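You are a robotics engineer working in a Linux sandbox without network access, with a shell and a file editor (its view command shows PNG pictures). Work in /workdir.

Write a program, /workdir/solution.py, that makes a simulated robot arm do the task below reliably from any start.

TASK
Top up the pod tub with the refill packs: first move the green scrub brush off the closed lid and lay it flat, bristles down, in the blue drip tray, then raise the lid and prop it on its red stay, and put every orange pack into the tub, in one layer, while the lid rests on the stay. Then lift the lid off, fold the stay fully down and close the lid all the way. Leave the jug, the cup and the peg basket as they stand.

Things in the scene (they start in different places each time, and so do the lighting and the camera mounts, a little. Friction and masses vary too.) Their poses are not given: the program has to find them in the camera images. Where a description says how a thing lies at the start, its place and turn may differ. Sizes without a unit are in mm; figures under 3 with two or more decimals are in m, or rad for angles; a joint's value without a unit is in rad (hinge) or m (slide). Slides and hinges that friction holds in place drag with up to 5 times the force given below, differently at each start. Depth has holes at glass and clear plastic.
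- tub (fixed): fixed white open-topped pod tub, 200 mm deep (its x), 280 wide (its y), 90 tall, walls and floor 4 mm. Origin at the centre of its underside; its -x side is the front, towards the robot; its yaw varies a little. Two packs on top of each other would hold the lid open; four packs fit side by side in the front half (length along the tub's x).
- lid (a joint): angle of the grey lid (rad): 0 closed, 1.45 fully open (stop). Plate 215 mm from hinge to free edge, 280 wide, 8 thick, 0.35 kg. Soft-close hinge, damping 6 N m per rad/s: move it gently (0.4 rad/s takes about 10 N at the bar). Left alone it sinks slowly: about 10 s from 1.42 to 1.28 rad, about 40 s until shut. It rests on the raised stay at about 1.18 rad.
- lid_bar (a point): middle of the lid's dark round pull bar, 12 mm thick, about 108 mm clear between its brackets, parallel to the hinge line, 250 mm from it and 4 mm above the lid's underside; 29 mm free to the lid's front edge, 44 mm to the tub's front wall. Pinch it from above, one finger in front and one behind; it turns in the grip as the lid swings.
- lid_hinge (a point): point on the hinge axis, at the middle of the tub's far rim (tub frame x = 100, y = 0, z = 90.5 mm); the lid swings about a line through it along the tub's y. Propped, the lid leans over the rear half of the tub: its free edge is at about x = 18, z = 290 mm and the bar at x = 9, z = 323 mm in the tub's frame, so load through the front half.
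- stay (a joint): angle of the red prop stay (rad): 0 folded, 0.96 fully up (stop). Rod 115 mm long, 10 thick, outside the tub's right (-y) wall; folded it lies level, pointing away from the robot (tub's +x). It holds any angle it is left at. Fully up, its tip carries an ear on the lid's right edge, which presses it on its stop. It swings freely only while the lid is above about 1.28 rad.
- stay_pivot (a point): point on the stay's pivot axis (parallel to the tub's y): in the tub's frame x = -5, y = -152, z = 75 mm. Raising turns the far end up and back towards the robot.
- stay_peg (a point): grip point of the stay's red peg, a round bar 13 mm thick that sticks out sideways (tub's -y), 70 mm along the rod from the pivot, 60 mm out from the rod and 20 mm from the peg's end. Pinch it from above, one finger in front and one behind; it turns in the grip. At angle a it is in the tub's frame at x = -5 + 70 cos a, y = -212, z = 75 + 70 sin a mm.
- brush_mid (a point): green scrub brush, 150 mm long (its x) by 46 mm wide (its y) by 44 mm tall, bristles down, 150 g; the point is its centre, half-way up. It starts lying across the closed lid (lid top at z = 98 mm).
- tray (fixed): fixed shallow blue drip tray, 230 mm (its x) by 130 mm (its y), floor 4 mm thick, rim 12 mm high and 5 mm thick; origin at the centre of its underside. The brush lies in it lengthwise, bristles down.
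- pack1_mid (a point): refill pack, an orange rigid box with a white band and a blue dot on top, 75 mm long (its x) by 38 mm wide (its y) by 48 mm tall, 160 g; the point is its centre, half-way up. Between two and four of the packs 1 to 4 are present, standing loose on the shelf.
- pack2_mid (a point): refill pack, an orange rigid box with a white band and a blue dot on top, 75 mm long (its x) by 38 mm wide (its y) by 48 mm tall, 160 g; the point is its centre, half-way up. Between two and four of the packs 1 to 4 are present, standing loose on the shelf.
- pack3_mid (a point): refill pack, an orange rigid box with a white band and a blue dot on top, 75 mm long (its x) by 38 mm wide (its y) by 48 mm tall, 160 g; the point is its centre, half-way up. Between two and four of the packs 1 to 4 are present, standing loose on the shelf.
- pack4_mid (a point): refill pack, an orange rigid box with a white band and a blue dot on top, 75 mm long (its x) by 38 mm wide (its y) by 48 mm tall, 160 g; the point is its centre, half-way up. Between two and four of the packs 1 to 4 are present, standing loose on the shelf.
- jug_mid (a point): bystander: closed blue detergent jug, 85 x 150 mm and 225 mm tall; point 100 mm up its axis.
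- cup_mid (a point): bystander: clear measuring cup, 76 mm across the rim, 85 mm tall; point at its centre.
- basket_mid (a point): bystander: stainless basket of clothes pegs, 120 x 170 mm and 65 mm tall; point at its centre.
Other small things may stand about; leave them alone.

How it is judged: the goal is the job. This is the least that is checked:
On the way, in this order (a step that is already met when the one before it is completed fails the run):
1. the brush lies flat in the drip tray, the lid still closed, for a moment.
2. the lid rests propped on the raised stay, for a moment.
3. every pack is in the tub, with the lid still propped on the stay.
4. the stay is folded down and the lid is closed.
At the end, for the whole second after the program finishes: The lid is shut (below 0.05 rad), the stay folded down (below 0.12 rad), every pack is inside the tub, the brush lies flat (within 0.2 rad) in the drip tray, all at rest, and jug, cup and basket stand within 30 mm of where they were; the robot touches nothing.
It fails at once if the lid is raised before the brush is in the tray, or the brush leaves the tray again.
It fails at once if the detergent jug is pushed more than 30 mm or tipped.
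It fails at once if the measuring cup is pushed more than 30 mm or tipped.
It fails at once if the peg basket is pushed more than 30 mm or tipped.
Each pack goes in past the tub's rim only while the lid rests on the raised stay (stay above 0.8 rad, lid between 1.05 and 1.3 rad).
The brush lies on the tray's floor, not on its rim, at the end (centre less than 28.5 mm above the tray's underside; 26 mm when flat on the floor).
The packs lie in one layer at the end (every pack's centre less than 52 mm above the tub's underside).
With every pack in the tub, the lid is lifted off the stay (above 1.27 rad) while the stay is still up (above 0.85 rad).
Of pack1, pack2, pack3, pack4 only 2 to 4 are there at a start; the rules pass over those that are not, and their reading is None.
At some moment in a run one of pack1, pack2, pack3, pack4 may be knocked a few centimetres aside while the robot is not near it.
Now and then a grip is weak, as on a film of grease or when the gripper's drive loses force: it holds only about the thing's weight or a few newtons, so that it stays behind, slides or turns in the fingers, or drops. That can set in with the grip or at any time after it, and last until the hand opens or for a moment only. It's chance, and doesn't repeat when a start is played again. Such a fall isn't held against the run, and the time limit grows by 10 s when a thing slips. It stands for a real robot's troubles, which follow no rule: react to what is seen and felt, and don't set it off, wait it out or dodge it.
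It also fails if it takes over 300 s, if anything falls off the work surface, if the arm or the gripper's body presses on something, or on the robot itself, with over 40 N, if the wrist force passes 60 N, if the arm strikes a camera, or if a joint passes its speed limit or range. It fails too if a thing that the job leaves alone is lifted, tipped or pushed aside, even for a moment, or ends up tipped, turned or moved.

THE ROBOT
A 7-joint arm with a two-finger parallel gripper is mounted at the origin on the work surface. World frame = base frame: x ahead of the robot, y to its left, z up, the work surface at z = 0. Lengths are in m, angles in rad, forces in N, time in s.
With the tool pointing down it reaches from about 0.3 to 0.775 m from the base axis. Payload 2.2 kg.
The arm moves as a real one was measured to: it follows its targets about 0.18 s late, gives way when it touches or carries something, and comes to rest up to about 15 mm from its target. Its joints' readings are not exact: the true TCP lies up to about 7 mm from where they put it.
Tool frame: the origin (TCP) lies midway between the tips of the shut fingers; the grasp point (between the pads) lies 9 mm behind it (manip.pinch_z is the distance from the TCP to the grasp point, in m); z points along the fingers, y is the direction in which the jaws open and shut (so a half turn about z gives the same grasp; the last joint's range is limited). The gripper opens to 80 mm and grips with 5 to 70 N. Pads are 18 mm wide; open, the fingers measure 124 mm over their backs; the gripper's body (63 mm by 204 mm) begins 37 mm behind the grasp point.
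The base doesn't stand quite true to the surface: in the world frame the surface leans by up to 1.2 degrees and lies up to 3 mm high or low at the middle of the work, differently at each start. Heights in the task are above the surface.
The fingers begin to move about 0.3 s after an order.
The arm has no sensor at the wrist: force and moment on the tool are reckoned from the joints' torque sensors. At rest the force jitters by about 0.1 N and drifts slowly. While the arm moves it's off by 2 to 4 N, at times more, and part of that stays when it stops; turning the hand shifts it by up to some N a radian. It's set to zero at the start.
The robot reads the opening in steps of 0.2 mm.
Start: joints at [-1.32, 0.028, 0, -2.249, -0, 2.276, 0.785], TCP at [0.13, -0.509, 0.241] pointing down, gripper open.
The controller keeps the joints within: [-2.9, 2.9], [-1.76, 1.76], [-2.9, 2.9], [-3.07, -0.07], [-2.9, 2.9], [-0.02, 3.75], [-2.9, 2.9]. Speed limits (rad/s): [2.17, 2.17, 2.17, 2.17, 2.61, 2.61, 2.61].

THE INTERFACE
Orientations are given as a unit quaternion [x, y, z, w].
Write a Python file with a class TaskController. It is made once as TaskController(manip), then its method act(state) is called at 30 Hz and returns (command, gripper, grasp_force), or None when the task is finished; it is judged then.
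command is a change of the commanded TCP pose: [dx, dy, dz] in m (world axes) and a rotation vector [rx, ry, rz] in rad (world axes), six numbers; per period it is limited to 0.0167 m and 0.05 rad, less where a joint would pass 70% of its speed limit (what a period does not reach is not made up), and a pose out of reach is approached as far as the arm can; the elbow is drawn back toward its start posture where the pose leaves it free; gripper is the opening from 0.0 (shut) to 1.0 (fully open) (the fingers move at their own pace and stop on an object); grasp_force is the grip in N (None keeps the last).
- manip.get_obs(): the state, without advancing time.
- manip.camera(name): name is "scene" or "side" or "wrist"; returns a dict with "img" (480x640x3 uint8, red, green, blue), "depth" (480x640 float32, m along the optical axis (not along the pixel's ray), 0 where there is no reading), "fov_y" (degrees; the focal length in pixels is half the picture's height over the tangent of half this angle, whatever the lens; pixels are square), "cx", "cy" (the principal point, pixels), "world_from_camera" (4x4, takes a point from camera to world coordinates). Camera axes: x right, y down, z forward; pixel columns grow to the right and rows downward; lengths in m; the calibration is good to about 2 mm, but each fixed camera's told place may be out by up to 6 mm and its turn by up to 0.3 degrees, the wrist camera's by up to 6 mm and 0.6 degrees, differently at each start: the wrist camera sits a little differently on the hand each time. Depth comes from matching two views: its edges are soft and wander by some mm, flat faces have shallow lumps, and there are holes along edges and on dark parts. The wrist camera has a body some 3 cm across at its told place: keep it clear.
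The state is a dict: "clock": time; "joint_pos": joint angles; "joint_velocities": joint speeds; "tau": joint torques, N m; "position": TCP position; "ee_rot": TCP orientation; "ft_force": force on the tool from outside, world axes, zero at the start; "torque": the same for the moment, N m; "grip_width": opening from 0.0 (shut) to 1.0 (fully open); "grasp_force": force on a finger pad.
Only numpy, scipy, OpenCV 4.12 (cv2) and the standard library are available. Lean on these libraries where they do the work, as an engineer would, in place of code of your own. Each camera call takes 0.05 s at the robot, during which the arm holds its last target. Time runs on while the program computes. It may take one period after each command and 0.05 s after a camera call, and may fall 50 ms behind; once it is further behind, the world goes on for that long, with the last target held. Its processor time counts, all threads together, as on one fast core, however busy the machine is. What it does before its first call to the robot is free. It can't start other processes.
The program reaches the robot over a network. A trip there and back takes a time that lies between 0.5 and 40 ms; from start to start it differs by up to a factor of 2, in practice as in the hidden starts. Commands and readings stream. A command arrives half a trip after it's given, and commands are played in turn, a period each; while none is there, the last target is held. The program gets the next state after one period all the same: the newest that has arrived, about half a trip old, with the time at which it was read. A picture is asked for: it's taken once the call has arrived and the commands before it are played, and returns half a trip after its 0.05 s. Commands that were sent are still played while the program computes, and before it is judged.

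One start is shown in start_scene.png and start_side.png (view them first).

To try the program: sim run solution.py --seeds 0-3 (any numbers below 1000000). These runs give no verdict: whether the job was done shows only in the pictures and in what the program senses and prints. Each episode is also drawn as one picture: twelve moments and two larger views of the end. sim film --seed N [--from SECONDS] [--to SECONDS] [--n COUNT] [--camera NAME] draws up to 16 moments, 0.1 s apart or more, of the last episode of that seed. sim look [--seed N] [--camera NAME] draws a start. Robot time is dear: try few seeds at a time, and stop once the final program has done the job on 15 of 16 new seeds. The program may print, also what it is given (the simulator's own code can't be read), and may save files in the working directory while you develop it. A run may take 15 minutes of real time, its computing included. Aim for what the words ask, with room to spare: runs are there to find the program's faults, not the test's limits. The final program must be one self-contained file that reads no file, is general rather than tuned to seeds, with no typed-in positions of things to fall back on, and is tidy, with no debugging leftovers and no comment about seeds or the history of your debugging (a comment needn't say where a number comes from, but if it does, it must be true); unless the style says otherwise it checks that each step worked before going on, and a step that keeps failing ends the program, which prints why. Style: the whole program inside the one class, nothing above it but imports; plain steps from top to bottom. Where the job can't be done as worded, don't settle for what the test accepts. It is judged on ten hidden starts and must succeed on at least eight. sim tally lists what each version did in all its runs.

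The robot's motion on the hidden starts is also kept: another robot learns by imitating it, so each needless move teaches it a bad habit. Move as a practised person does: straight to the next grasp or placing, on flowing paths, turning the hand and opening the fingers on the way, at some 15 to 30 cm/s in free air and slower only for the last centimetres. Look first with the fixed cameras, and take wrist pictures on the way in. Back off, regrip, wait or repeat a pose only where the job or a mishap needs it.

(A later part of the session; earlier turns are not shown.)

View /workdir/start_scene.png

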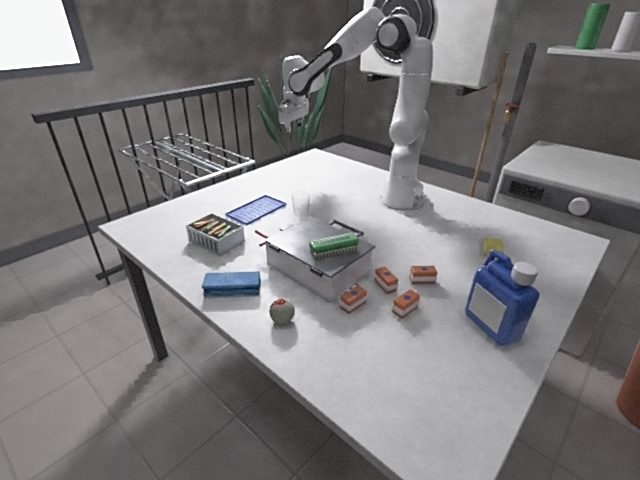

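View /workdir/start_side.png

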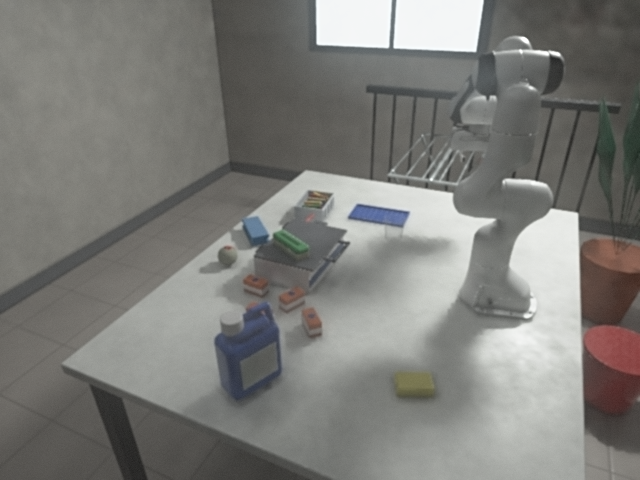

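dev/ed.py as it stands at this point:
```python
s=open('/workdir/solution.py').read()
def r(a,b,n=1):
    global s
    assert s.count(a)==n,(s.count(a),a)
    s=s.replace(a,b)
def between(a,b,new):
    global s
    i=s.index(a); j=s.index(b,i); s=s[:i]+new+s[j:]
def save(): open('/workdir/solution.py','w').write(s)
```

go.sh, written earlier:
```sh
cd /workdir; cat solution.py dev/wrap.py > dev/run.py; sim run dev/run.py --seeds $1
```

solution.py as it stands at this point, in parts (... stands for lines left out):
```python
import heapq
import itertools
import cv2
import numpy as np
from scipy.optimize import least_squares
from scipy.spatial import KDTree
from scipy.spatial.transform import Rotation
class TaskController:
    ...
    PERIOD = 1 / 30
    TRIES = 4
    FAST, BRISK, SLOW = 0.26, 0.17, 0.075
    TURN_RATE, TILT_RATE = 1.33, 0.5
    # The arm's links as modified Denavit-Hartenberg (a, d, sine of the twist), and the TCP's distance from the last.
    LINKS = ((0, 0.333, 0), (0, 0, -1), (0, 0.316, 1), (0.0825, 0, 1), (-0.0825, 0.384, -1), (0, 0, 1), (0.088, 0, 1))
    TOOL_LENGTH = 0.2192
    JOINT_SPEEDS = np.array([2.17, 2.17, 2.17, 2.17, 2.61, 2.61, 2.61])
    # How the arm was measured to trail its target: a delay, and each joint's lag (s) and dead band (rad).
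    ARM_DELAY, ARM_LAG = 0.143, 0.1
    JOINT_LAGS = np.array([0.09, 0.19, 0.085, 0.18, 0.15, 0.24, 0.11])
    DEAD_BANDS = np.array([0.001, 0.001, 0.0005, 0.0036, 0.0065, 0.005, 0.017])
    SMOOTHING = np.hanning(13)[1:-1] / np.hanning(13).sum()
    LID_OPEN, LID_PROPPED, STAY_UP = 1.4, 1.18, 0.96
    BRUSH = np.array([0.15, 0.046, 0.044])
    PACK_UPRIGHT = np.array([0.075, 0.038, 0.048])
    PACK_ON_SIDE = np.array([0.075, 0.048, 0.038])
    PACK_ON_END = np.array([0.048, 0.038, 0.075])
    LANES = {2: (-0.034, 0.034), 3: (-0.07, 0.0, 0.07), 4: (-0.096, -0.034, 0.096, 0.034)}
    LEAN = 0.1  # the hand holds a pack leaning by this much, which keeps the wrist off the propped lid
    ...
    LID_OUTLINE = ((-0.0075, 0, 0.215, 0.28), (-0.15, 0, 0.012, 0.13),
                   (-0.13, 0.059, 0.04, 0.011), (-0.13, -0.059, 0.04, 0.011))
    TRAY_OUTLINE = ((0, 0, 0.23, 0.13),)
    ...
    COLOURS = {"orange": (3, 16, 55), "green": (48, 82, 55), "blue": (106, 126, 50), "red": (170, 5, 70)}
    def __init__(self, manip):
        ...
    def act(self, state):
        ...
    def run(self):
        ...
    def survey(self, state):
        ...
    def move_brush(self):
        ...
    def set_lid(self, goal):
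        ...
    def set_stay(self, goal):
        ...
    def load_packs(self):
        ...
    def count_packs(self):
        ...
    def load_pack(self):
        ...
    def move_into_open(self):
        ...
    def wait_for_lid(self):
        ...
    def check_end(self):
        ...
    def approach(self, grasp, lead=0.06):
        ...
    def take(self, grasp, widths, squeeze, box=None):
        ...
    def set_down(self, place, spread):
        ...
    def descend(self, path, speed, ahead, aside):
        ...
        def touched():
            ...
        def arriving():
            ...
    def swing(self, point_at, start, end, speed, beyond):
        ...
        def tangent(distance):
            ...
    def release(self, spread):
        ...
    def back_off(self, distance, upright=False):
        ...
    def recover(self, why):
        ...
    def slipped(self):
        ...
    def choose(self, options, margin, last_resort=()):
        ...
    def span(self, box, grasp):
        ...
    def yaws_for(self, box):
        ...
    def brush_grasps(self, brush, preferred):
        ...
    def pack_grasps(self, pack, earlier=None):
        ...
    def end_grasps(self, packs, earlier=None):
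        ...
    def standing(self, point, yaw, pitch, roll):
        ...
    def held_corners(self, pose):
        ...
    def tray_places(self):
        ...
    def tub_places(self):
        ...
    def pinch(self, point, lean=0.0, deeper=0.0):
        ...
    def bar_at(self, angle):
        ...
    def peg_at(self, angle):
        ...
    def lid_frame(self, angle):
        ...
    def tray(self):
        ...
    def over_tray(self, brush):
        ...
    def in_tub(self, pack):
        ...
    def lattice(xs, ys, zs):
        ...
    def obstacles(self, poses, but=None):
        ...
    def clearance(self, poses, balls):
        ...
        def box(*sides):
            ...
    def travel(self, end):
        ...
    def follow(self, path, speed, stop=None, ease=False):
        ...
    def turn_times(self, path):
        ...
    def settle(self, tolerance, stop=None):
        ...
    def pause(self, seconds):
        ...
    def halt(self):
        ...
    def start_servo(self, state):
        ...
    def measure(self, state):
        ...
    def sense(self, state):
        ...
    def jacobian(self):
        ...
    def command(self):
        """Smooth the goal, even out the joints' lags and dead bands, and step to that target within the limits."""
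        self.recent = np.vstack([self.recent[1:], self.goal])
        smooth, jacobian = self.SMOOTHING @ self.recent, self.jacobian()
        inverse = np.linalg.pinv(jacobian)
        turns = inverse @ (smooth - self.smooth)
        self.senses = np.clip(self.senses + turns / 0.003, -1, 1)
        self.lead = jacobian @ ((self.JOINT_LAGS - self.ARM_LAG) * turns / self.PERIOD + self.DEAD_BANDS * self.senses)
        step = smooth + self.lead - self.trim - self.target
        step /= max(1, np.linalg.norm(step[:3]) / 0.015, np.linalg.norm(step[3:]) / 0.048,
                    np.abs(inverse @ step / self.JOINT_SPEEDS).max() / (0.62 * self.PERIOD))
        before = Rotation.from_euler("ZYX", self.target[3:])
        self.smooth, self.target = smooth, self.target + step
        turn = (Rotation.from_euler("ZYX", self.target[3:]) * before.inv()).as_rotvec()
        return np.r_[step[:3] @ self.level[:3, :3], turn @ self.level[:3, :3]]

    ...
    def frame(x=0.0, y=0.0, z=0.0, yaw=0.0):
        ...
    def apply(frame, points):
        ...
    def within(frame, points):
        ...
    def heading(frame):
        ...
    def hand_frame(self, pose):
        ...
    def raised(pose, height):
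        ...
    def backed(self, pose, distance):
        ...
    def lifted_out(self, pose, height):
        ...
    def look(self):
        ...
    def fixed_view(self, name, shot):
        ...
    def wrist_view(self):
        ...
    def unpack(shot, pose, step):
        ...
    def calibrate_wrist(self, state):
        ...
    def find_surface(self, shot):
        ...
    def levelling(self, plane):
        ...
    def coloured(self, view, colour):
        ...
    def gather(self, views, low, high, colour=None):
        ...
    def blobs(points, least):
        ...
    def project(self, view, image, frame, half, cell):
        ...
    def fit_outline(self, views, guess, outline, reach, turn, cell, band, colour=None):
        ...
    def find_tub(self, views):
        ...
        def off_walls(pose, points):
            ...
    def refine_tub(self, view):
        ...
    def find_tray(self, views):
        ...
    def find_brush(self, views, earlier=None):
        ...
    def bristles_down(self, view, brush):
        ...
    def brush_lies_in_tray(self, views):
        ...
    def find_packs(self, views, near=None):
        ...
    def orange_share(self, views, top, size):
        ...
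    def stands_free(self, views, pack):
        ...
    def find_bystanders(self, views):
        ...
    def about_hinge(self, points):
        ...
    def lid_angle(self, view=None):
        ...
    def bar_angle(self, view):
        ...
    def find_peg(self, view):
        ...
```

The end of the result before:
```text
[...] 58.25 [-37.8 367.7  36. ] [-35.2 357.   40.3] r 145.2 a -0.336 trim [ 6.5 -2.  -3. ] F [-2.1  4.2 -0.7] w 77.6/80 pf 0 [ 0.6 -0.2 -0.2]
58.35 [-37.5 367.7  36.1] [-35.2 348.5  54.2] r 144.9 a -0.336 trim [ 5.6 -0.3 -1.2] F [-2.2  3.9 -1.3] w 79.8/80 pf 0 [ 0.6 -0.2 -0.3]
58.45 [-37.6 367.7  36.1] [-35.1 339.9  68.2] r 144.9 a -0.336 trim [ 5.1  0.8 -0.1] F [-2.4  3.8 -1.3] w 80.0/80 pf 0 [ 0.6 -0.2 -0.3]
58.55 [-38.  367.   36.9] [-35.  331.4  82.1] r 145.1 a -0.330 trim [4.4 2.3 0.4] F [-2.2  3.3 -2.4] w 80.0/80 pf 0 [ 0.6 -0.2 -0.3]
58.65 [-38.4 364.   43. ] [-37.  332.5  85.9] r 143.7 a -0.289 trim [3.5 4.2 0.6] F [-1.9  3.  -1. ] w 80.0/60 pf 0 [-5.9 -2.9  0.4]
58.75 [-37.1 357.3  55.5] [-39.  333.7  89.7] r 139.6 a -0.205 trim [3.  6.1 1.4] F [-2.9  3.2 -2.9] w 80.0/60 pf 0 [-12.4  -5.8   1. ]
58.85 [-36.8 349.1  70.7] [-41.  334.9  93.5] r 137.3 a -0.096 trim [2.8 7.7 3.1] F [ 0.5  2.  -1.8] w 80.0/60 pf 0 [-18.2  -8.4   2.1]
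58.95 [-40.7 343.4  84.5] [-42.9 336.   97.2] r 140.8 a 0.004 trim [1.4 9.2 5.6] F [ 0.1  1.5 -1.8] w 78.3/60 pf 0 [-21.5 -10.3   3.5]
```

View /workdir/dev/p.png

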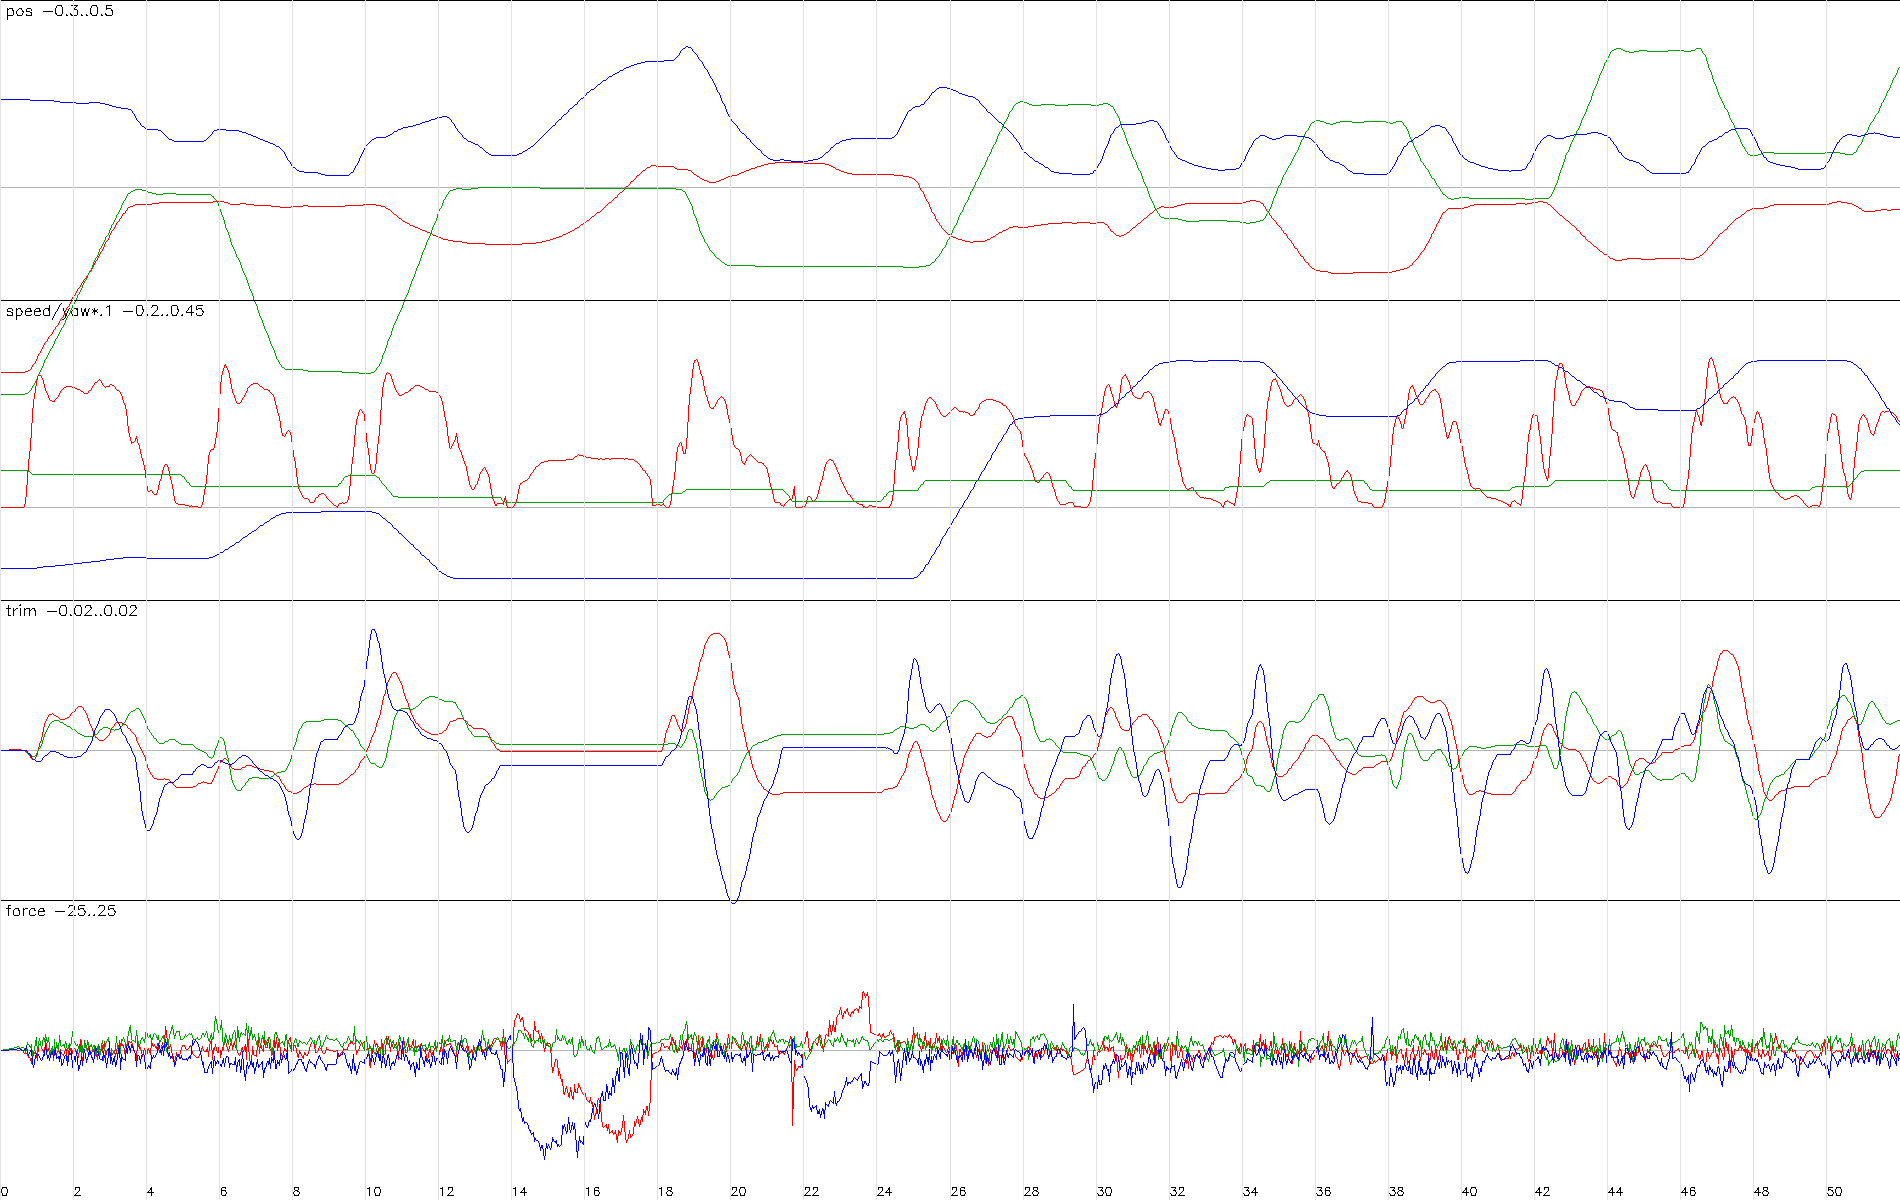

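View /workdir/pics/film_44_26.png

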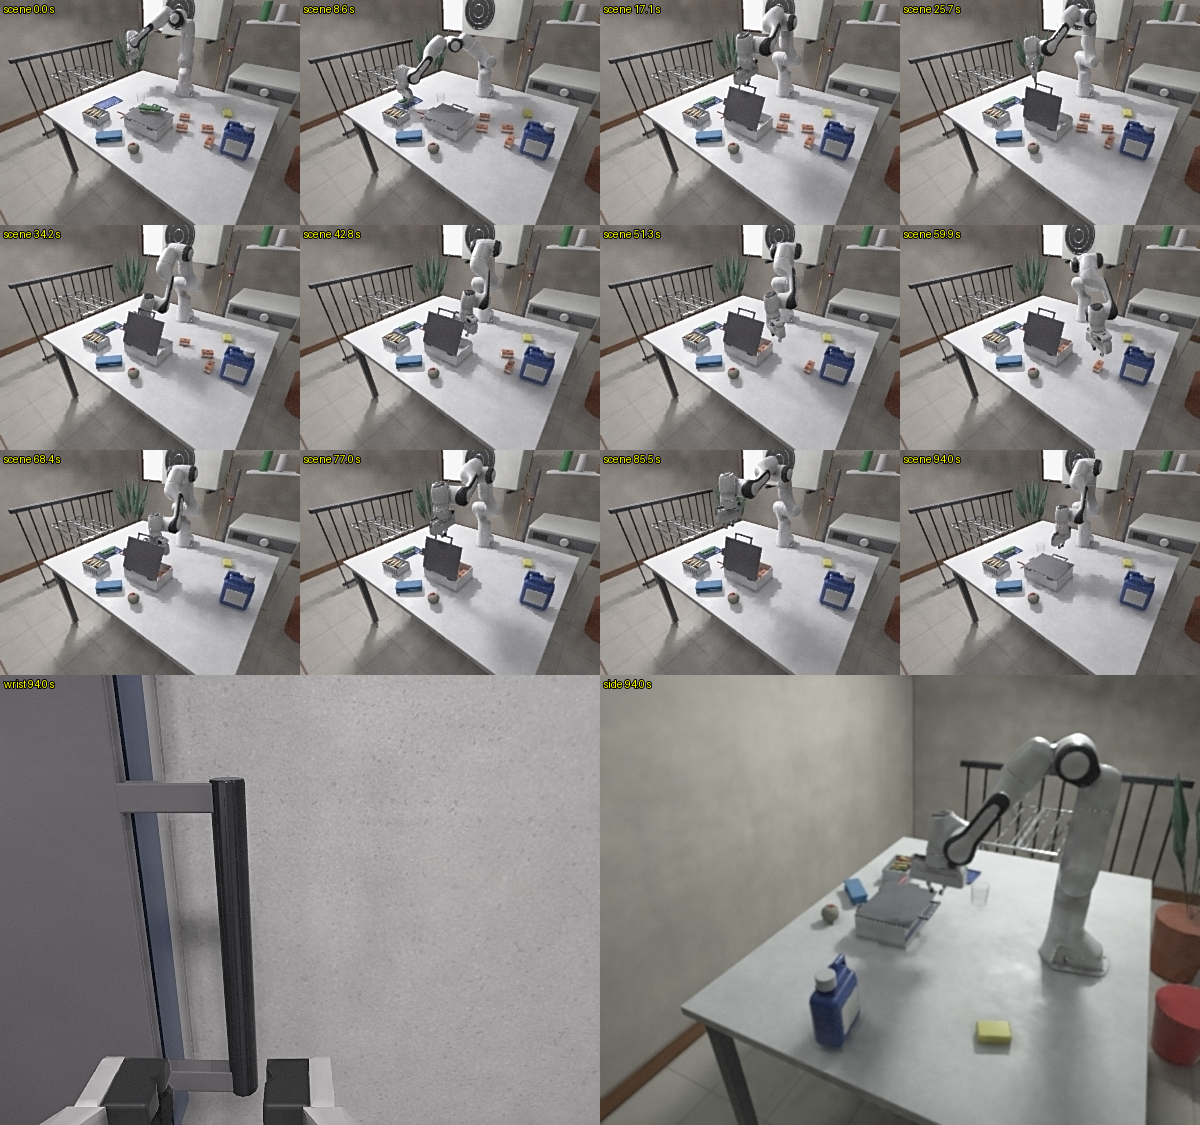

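```bash
cd /workdir/dev; cat > fr2.py <<'E'
import sys; sys.path.insert(0,'..')
import pickle,numpy as np
from solution import TaskController as TC
from scipy.ndimage import gaussian_filter1d as gf, maximum_filter1d as mf
np.set_printoptions(precision=3,suppress=True,linewidth=200)
p=TC(None); W=np.array([1,1,1,.3,.3,.3])
data=[]
for f in sys.argv[1:]:
    log=pickle.load(open('../data/run_%s.pkl'%f,'rb'))[0]
    t=np.array([l[0] for l in log]);P=np.array([l[1] for l in log]);Q=np.array([l[7] for l in log]);U=np.array([l[9] for l in log]);w=np.array([l[5] for l in log]);pf=np.array([l[6] for l in log])
    J=[]
    for a,q in zip(P,Q): p.pose=a;p.joints=q;J.append(p.jacobian())
    J=np.array(J); ok=mf(((pf>3)&(w<.02)).astype(int),25)==0; ok[:5]=0
    ts=np.r_[t[1:]-1/30,t[-1]]
    V=np.gradient(Q,t,axis=0);h=np.zeros(7);H=[h]
    for dq in np.diff(Q,axis=0): h=np.clip(h+dq/.0005,-1,1);H.append(h)
    data.append((t,ts,P,U,J,V,np.array(H),ok))
for de in(.1,.13,.16,.19):
  Y=[];Xs={k:[] for k in('diag','cyl','planar')}
  for t,ts,P,U,J,V,H,ok in data:
    y=P-np.array([np.interp(t-de,ts,u) for u in U.T]).T; Y.append((y*W)[ok])
    fr=-J*H[:,None]; bias=np.concatenate([-J,np.tile(np.eye(6),(len(J),1,1))],2)
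    Xv=np.einsum('nij,nj->ni',J,V); az=np.arctan2(P[:,1],P[:,0]); r=np.c_[np.cos(az),np.sin(az),np.zeros((len(az),4))]; tt=np.c_[-np.sin(az),np.cos(az),np.zeros((len(az),4))]
    ax=[r,tt]+[np.tile(np.eye(6)[k],(len(az),1)) for k in range(2,6)]
    cyl=np.stack([-a*(a*Xv).sum(1)[:,None] for a in ax],2)
    pl=np.stack([-J[:,:,i]*V[:,j,None] for i in(1,3,5) for j in (1,3,5) if i!=j],2)
    for k,x in (('diag',[-J*V[:,None]]),('cyl',[cyl]),('planar',[-J*V[:,None],pl])):
        Xs[k].append((np.concatenate([fr]+x+[bias],2)*W[:,None])[ok])
  y=np.concatenate(Y)
  for k in Xs:
    X=np.concatenate(Xs[k]);c=np.linalg.lstsq(X.reshape(-1,X.shape[2]),y.ravel(),rcond=1e-6)[0]
    print(de,k,((y-X@c).std(0)*1e3).round(1),(c[:7]*1e3).round(1),c[7:-13])
E
python3 fr2.py 5981_722 6091_678
```

```text
0.1 diag [6.2 5.  6.5 3.9 3.2 3.9] [ 1.8  4.2  0.3  4.4  9.2 10.1 15.8] [0.126 0.17  0.151 0.184 0.162 0.176 0.162]
0.1 cyl [6.  4.8 5.9 4.  3.  3.6] [ 0.3  4.3  0.3  4.4  9.   9.9 17.9] [0.234 0.132 0.152 0.162 0.146 0.157]
0.1 planar [4.5 4.4 5.7 3.8 2.7 3.6] [ 1.6  4.7  0.3  4.3  9.   9.3 15.5] [ 0.127  0.172  0.147  0.175  0.163  0.151  0.162  0.058  0.013  0.088 -0.023 -0.025 -0.015]
0.13 diag [5.7 4.2 5.5 3.6 3.1 3.7] [ 1.7  3.8  0.5  4.4  9.6 10.2 16.4] [0.098 0.146 0.121 0.159 0.133 0.152 0.132]
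0.13 cyl [5.5 4.  4.9 3.7 2.8 3.5] [ 0.3  4.2  0.3  4.3  9.5 10.4 18.4] [0.208 0.104 0.128 0.132 0.118 0.128]
0.13 planar [4.  3.6 4.7 3.6 2.5 3.4] [ 1.6  4.4  0.4  4.3  9.5  9.6 16.2] [ 0.099  0.151  0.117  0.16   0.133  0.115  0.132  0.053  0.009  0.076 -0.014 -0.011 -0.029]
0.16 diag [5.4 3.6 4.8 3.6 2.9 3.7] [ 1.7  3.5  0.6  4.4 10.  10.4 17. ] [0.07  0.121 0.09  0.132 0.103 0.125 0.101]
0.16 cyl [5.2 3.4 4.1 3.7 2.6 3.4] [ 0.3  4.   0.3  4.2  9.9 10.8 18.9] [0.18  0.076 0.104 0.101 0.088 0.098]
0.16 planar [3.8 3.1 4.1 3.6 2.4 3.3] [ 1.5  4.   0.5  4.3 10.   9.8 16.7] [ 0.071  0.128  0.086  0.141  0.103  0.077  0.101  0.048  0.006  0.064 -0.006  0.003 -0.043]
0.19 diag [5.3 3.3 4.4 3.8 2.9 3.6] [ 1.6  3.1  0.7  4.5 10.4 10.4 17.5] [0.041 0.095 0.06  0.103 0.071 0.098 0.071]
0.19 cyl [5.  3.1 3.6 3.9 2.6 3.3] [ 0.3  3.9  0.4  4.1 10.2 11.  19.3] [0.15  0.047 0.077 0.07  0.058 0.066]
0.19 planar [3.7 2.8 3.7 3.8 2.3 3.3] [ 1.4  3.7  0.6  4.4 10.3  9.8 17.3] [ 0.042  0.103  0.056  0.121  0.071  0.038  0.07   0.045  0.004  0.054  0.001  0.015 -0.055]
```

```bash
cd /workdir/dev; python3 - <<'E'
from ed import *
between("    # How the arm was measured","    SMOOTHING","""    # How the arm was measured to trail its target: a delay and a lag (s), a further lag towards and away
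    # from the base (s), and each joint's dead band (rad).
    ARM_DELAY, ARM_LAG, REACH_LAG = 0.173, 0.068, 0.085
    DEAD_BANDS = np.array([0.001, 0.0032, 0.0004, 0.0036, 0.0085, 0.009, 0.017])
""")
between("        turns = inverse @","        step = smooth","""        motion, outward = smooth - self.smooth, np.r_[smooth[:2] / np.hypot(*smooth[:2]), 0, 0, 0, 0]
        self.senses = np.clip(self.senses + inverse @ motion / 0.003, -1, 1)
        self.lead = jacobian @ (self.DEAD_BANDS * self.senses) + self.REACH_LAG * (motion @ outward) / self.PERIOD * outward
""")
r("even out the joints' lags and dead bands","make up for uneven lag and dead bands")
save()
E
cd ..; time sh dev/go.sh 30,100,101
```

```text
seed 30: ran (90.44 s, 0.15 s of it while the program computed)
  peaks (forces smoothed over 0.04 s; joint_speed as a share of its limit): {'wrist_N': 16.36, 'joint_speed': 0.61}
  printed:
    3.0 tub moved [  7.5 -19.6  -1.7] 0.010
    4.7 take True [-40.8 -18.1 122.3] [-1.67  0.    0.  ] err [ 0.7 -0.2 -2. ] [-0.    -0.006 -0.001] w 45.6
    7.8 set True [ -16.8 -280.2   25.9] [0.06 0.   0.  ] err [ 1.8 -1.1  3.3] dF [ 1.3 -1.6  2.9]
    10.3 tub moved [-2.7  3.3  0.8] 0.008
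    11.8 take True [-150.     0.    81.5] [-1.55  0.    0.  ] err [-0.2  1.   0.9] [-0.001  0.001  0.006] w 11.2
    15.7 swing True 0.000>1.40 [ 56.5  -3.1 333. ] trim [-4.  1. -0.] Fmax 20.0 end [-11.6   0.6   4.7]
    16.1   lid 1.394
    18.2   peg [  62.5 -212.    75.8] 0.012
    19.8 take True [  64.6 -212.    65.3] [-1.55  0.    0.2 ] err [ 0.1 -0.3  0.5] [-0.004  0.009  0.003] w 12.4
    21.5 swing True 0.012>0.96 [  33.  -212.6  128.6] trim [-5.  5.  1.] Fmax 15.8 end [ 8.   0.4 -8. ]
    22.4   peg [  32.  -212.   131.4] 0.960
    22.4   lid 1.333
    26.7   packs [([-72.1, 360.9, 46.9], 0.61, 0.048)] near [-68.7 362.5  46.3]
    28.6 take True [-72.1 360.9  32.9] [3.77 0.1  0.  ] err [ 1.9  1.6 -1.6] [ 0.     0.001 -0.002] w 37.6
    28.6   lid 1.333
    28.6   lid 1.232
    32.5 set True [-43.4 -89.3  39.2] [3.16 0.1  0.21] err [ 2.7 -1.1  2.2] dF [-1.  -0.8  4.7]
    33.2   packs [([-42.6, -94.2, 50.6], -0.02, 0.048)] near [-43.4 -89.3  39.2]
    35.8   packs [([-146.7, 457.5, 47.1], -0.35, 0.048)] near [-139.9  452.7   48.3]
    37.4 take True [-146.7  457.5   33.1] [2.81 0.1  0.  ] err [1.4 0.8 0.3] [0.004 0.008 0.002] w 37.6
    37.4   lid 1.175
    41.5 set True [-44.6 -30.6  39.7] [3.16 0.1  0.1 ] err [ 3.5 -1.   2.9] dF [1.3 0.5 0.9]
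    42.1   packs [([-44.2, -34.7, 50.7], -0.02, 0.048)] near [-44.6 -30.6  39.7]
    44.6   packs [([-37.4, 532.5, 46.8], 0.36, 0.048)] near [-27.6 530.   49. ]
    46.2 take True [-37.4 532.5  28. ] [ 3.52  0.25 -0.4 ] err [1.1 2.6 1.8] [ 0.     0.006 -0.005] w 43.9
    46.2   lid 1.176
    49.9 set True [-39.3  94.2  42.2] [ 3.16  0.1  -0.28] err [2.4 0.5 3.5] dF [ 0.6 -3.1  3.3]
    50.6   packs [([-38.2, 90.6, 49.9], 0.01, 0.048)] near [-39.3  94.2  42.2]
    54.4   packs [([-157.3, 593.0, 47.7], -0.79, 0.048)] near [-147.8  586.    47.3]
    57.3 take True [-156.   594.2   30.8] [3.94 0.2  0.  ] err [ 0.3  1.  -1.3] [-0.006  0.002 -0.002] w 74.2
    59.0 set True [-197.2  535.    30.9] [3.94 0.2  0.  ] err [0.5 1.2 1.3] dF [ 0.3 -2.   4. ]
    60.8   packs [([-196.3, 538.3, 47.7], -0.78, 0.048)] near [-180.3  529.5   51.9]
    62.5 take True [-196.3  538.3   32. ] [ 2.38  0.1  -0.14] err [ 0.9  1.3 -0.3] [ 0.004 -0.002 -0.   ] w 38.6
    62.5   lid 1.175
    66.6 set True [-46.3  33.   36.6] [ 3.16  0.1  -0.1 ] err [3.  0.8 2.7] dF [ 0.6 -2.3  1.7]
    67.3   packs [([-44.7, 32.0, 50.4], -0.01, 0.048)] near [-46.3  33.   36.6]
    72.7 take True [  6.7   0.  313. ] [-1.55  0.    0.  ] err [0.5 0.1 0.7] [-0.005 -0.001 -0.001] w 11.2
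    74.0 swing True 1.172>1.40 [ 58.8  -0.4 328.9] trim [ 3.  0. -1.] Fmax 10.1 end [-2.1  0.7 -6.5]
    74.4   lid 1.400
    76.2   peg [  32.3 -212.   131.7] 0.960
    77.9 take True [  34.1 -212.   123.1] [-1.55  0.    0.2 ] err [ 1.  -0.1  1.1] [-0.002  0.007  0.006] w 12.4
    79.6 swing True 0.960>0.00 [  65.2 -212.    63.3] trim [-5.  4.  1.] Fmax 17.0 end [-5.   1.2  9.1]
    80.5   peg [  62.3 -212.    74.4] 0.000
    80.5   lid 1.340
    84.0 take True [ 40.7  -0.  324.6] [-1.55  0.    0.  ] err [ 0.3 -1.3 -0.5] [-0.001 -0.007 -0.003] w 11.2
    87.8 swing True 1.316>0.00 [-150.     2.9   80.6] trim [ 3. -0. -2.] Fmax 17.3 end [ 4.2 -1.3  2. ]
    88.1   lid -0.007
    89.0   lid -0.003
    Done at 89.0 s: brush in the tray, 4 packs in the tub, stay folded, lid shut.
    file 5660_-881
seed 100: ran (78.34 s, 0.22 s of it while the program computed)
  peaks (forces smoothed over 0.04 s; joint_speed as a share of its limit): {'wrist_N': 19.78, 'joint_speed': 0.7}
  printed:
    3.8 tub moved [12.4 -7.6  4.3] -0.021
    5.6 take True [-33.6  57.8 121.5] [-0.6  0.   0. ] err [ 1.3 -1.  -3.4] [ 0.001 -0.012 -0.011] w 45.6
    8.9 set True [ -71.  -391.    24.9] [-0.12  0.    0.  ] err [ 2.1 -1.3  0.8] dF [ 1.1 -0.2 -2.4]
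    11.7 tub moved [-5.9  1.5 -0.3] 0.016
    13.2 take True [-150.     0.    81.5] [-1.67  0.    0.  ] err [-1.  -0.1 -0.3] [ 0.001 -0.001  0.003] w 11.2
    17.2 swing True 0.000>1.40 [ 55.9  -3.7 332.3] trim [-3.  1. -0.] Fmax 18.4 end [-8.7  1.1  7.3]
    17.6   lid 1.403
    19.6   peg [  64.  -212.    78.2] 0.047
    21.2 take True [  66.1 -212.    67.7] [-1.67  0.    0.2 ] err [ 0.3 -0.2 -1.4] [-0.002  0.007 -0.003] w 12.4
    22.9 swing True 0.047>0.96 [  35.  -212.2  127.8] trim [-6.  3.  1.] Fmax 17.5 end [ 8.2 -2.4 -3.8]
    23.8   peg [  34.4 -212.   132.3] 0.960
    23.8   lid 1.338
    28.4   packs [([-218.3, 151.9, 46.5], 0.76, 0.048)] near [-214.9  157.3   47.7]
    29.9 take True [-218.3  151.9   32.5] [3.81 0.1  0.  ] err [ 1.6  0.9 -1.6] [ 0.004  0.    -0.001] w 37.6
    29.9   lid 1.338
    29.9   lid 1.232
    33.2 set True [-44.1 -30.8  37.7] [3.04 0.1  0.1 ] err [3.5 0.1 1.8] dF [-1.3  0.8  3.7]
    33.8   packs [([-41.7, -32.5, 50.8], -0.04, 0.048)] near [-44.1 -30.8  37.7]
    35.9   packs [([-79.9, 369.0, 44.8], 1.21, 0.048)] near [-74.2 375.3  48.5]
    40.6 take True [-79.9 369.   29.1] [ 1.11 -0.05 -0.14] err [1.3 1.8 0.1] [ 0.008 -0.006 -0.001] w 38.8
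    40.6   lid 1.180
    45.7 set True [-53.1  34.   41.7] [ 3.04  0.1  -0.1 ] err [ 2.2  1.7 64.3] dF [-0.9 -0.1  2.2]
    46.0   packs [([-43.2, -29.7, 51.0], 0.04, 0.048)] near [-53.1  34.   41.7]
    47.4   packs [([-39.8, -28.5, 52.2], -0.03, 0.048)] near [-67.7  34.7 135.2]
    50.7 take True [-39.8 -28.5  38.2] [3.01 0.1  0.  ] err [ 1.  -0.7  0.1] [0.003 0.006 0.003] w 37.3
    50.7   lid 1.183
    54.1 set True [-50.1 -78.   55.1] [3.04 0.2  0.  ] err [ 1.6 -0.4  2.7] dF [-1.5 -0.5 -1.6]
    54.8   packs [([-43.1, -78.5, 51.1], -0.14, 0.048)] near [-50.1 -78.   55.1]
    60.3 take True [  7.1  -0.  313.1] [-1.67  0.    0.  ] err [ 0.9  0.4 -0.7] [-0.01  -0.002 -0.   ] w 11.2
    61.6 swing True 1.174>1.40 [ 59.9   0.1 327.5] trim [ 4.  1. -5.] Fmax 15.6 end [-11.4   1.1   4.7]
    62.0   lid 1.417
    63.9   peg [  34.1 -212.   132.5] 0.960
    65.5 take True [  35.9 -212.   123.9] [-1.67  0.    0.2 ] err [ 1.2 -0.1 -0.4] [-0.001  0.006  0.002] w 12.4
    67.2 swing True 0.960>0.00 [  66.5 -211.4   64.7] trim [-6.  2. -1.] Fmax 18.2 end [-7.7  1.  11.2]
    68.1   peg [  64.7 -212.    75.1] 0.002
    68.1   lid 1.346
    71.8 take True [ 38.8  -0.  324.1] [-1.67  0.    0.  ] err [-3.7 -1.1  2.5] [ 0.    -0.01   0.003] w 11.2
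    75.6 swing True 1.307>0.00 [-150.9    1.8   85.7] trim [ 8. -0. -5.] Fmax 29.9 end [-7.7 -2.1 17.4]
    76.0   lid 0.001
    76.8   lid 0.001
    Done at 76.8 s: brush in the tray, 3 packs in the tub, stay folded, lid shut.
    file 6082_483
seed 101: ran (81.33 s, 0.4 s of it while the program computed)
  peaks (forces smoothed over 0.04 s; joint_speed as a share of its limit): {'wrist_N': 19.51, 'joint_speed': 0.69}
  printed:
    3.8 tub moved [10.8 -4.2  2.5] 0.007
    5.4 take True [ -3.9  40.3 121.4] [0.6 0.  0. ] err [ 1.8 -0.8 -0.1] [ 0.003  0.005 -0.013] w 45.6
    8.8 set True [-180.1 -349.6   27.8] [0.1 0.  0. ] err [ 2.8 -2.   1. ] dF [-0.4  0.9  2.2]
    11.6 tub moved [-7.9  3.4 -0.2] 0.014
    13.1 take True [-150.     0.    81.5] [-1.54  0.    0.  ] err [-0.6  0.1  0.3] [-0.001 -0.001  0.004] w 11.2
    17.0 swing True 0.000>1.40 [ 56.4  -7.5 332.5] trim [-2.  0.  0.] Fmax 18.8 end [-10.8  -3.9   5.6]
    17.4   lid 1.388
    19.5   peg [  61.  -212.    75.1] 0.002
    21.1 take True [  63.1 -212.    64.6] [-1.54  0.    0.2 ] err [-0.1 -0.1 -0.2] [-0.003  0.009 -0.002] w 12.4
    22.8 swing True 0.002>0.96 [  31.4 -212.   127.5] trim [-6.  2.  1.] Fmax 27.4 end [15.7  1.2 -3.9]
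    23.7   peg [  30.4 -212.   131.6] 0.960
    23.7   lid 1.326
    28.4   packs [([34.6, 239.4, 48.4], -0.88, 0.048)] near [ 32.8 241.5  48.3]
    29.9 take True [ 34.6 239.4  34.4] [2.3 0.1 0. ] err [2.3 0.6 0.9] [ 0.001  0.007 -0.001] w 37.3
    29.9   lid 1.326
    29.9   lid 1.218
    33.8 set True [-44.7 -88.8  41.7] [3.17 0.1  0.21] err [2.5 0.6 1.9] dF [-0.1 -0.8  0.5]
    34.4   packs [([-44.2, -92.6, 50.4], -0.03, 0.048)] near [-44.7 -88.8  41.7]
    36.4   packs [([-71.0, 292.0, 48.1], -0.13, 0.048)] near [-66.8 294.   47.5]
    38.0 take True [-71.  292.   34.1] [3.05 0.1  0.  ] err [1.3 0.8 0.3] [-0.001  0.003  0.001] w 37.6
    38.0   lid 1.173
    41.5 set True [-44.7 -30.6  39.7] [3.17 0.1  0.1 ] err [2.5 0.2 2.5] dF [0.1 0.4 2.3]
    42.2   packs [([-44.9, -31.7, 50.6], -0.01, 0.048)] near [-44.7 -30.6  39.7]
    44.1   packs [([-172.7, 336.9, 48.0], 0.55, 0.048)] near [-169.1  336.    48.6]
    45.7 take True [-172.7  336.9   34. ] [3.72 0.1  0.  ] err [1.3 0.6 0.1] [0.006 0.002 0.006] w 37.6
    45.7   lid 1.175
    48.9 set True [-44.5  89.   40.8] [ 3.17  0.1  -0.21] err [3.9 1.4 2.6] dF [1.  0.7 5.2]
    49.5   packs [([-41.1, 94.1, 50.7], 0.04, 0.048)] near [-44.5  89.   40.8]
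    51.8   packs [([-147.5, 162.3, 47.3], 0.96, 0.048)] near [-142.6  162.1   45.9]
    53.5 take True [-147.5  162.3   28.5] [ 0.99 -0.2  -0.4 ] err [-0.7  1.8  0.5] [-0.011 -0.009  0.006] w 43.4
    53.5   lid 1.176
    57.2 set True [-45.   45.7  51.1] [ 3.17  0.1  -0.1 ] err [6.6 1.2 3.2] dF [-0.4  3.5  2. ]
    57.8   packs [([-26.7, 43.5, 51.0], -0.07, 0.048)] near [-45.   45.7  51.1]
    63.2 take True [  7.4   0.  313.3] [-1.54  0.    0.  ] err [0.8 0.8 0. ] [-0.006  0.002 -0.001] w 11.2
    64.5 swing True 1.175>1.40 [ 59.2  -0.4 328.3] trim [  6.   3. -11.] Fmax 12.1 end [-7.5 -2.3 -2.2]
    64.9   lid 1.400
    66.7   peg [  31.  -212.   131.9] 0.960
    68.4 take True [  32.7 -212.   123.3] [-1.54  0.    0.2 ] err [0.8 0.1 0.2] [-0.001  0.007  0.003] w 12.4
    70.2 swing True 0.960>0.00 [  63.3 -211.9   62.9] trim [-3.  5. -8.] Fmax 15.1 end [-8.1  0.2  9.9]
    71.1   peg [  60.4 -212.    74.3] 0.000
    71.1   lid 1.333
    74.7 take True [ 37.    0.  323.7] [-1.54  0.    0.  ] err [-2.  -0.9  2.2] [-0.    -0.008  0.001] w 11.2
    78.5 swing True 1.300>0.00 [-150.3    6.2   85.4] trim [ 10.   4. -14.] Fmax 19.9 end [-5.6  3.4 11.4]
    78.9   lid 0.001
    79.7   lid -0.004
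    Done at 79.7 s: brush in the tray, 4 packs in the tub, stay folded, lid shut.
    file 6039_519
seed 30 drawn, picture: /workdir/pics/film_47_30.png
seed 100 drawn, picture: /workdir/pics/film_47_100.png
seed 101 drawn, picture: /workdir/pics/film_47_101.png
3 run

real	2m1.737s
user	0m0.031s
sys	0m0.013s
```

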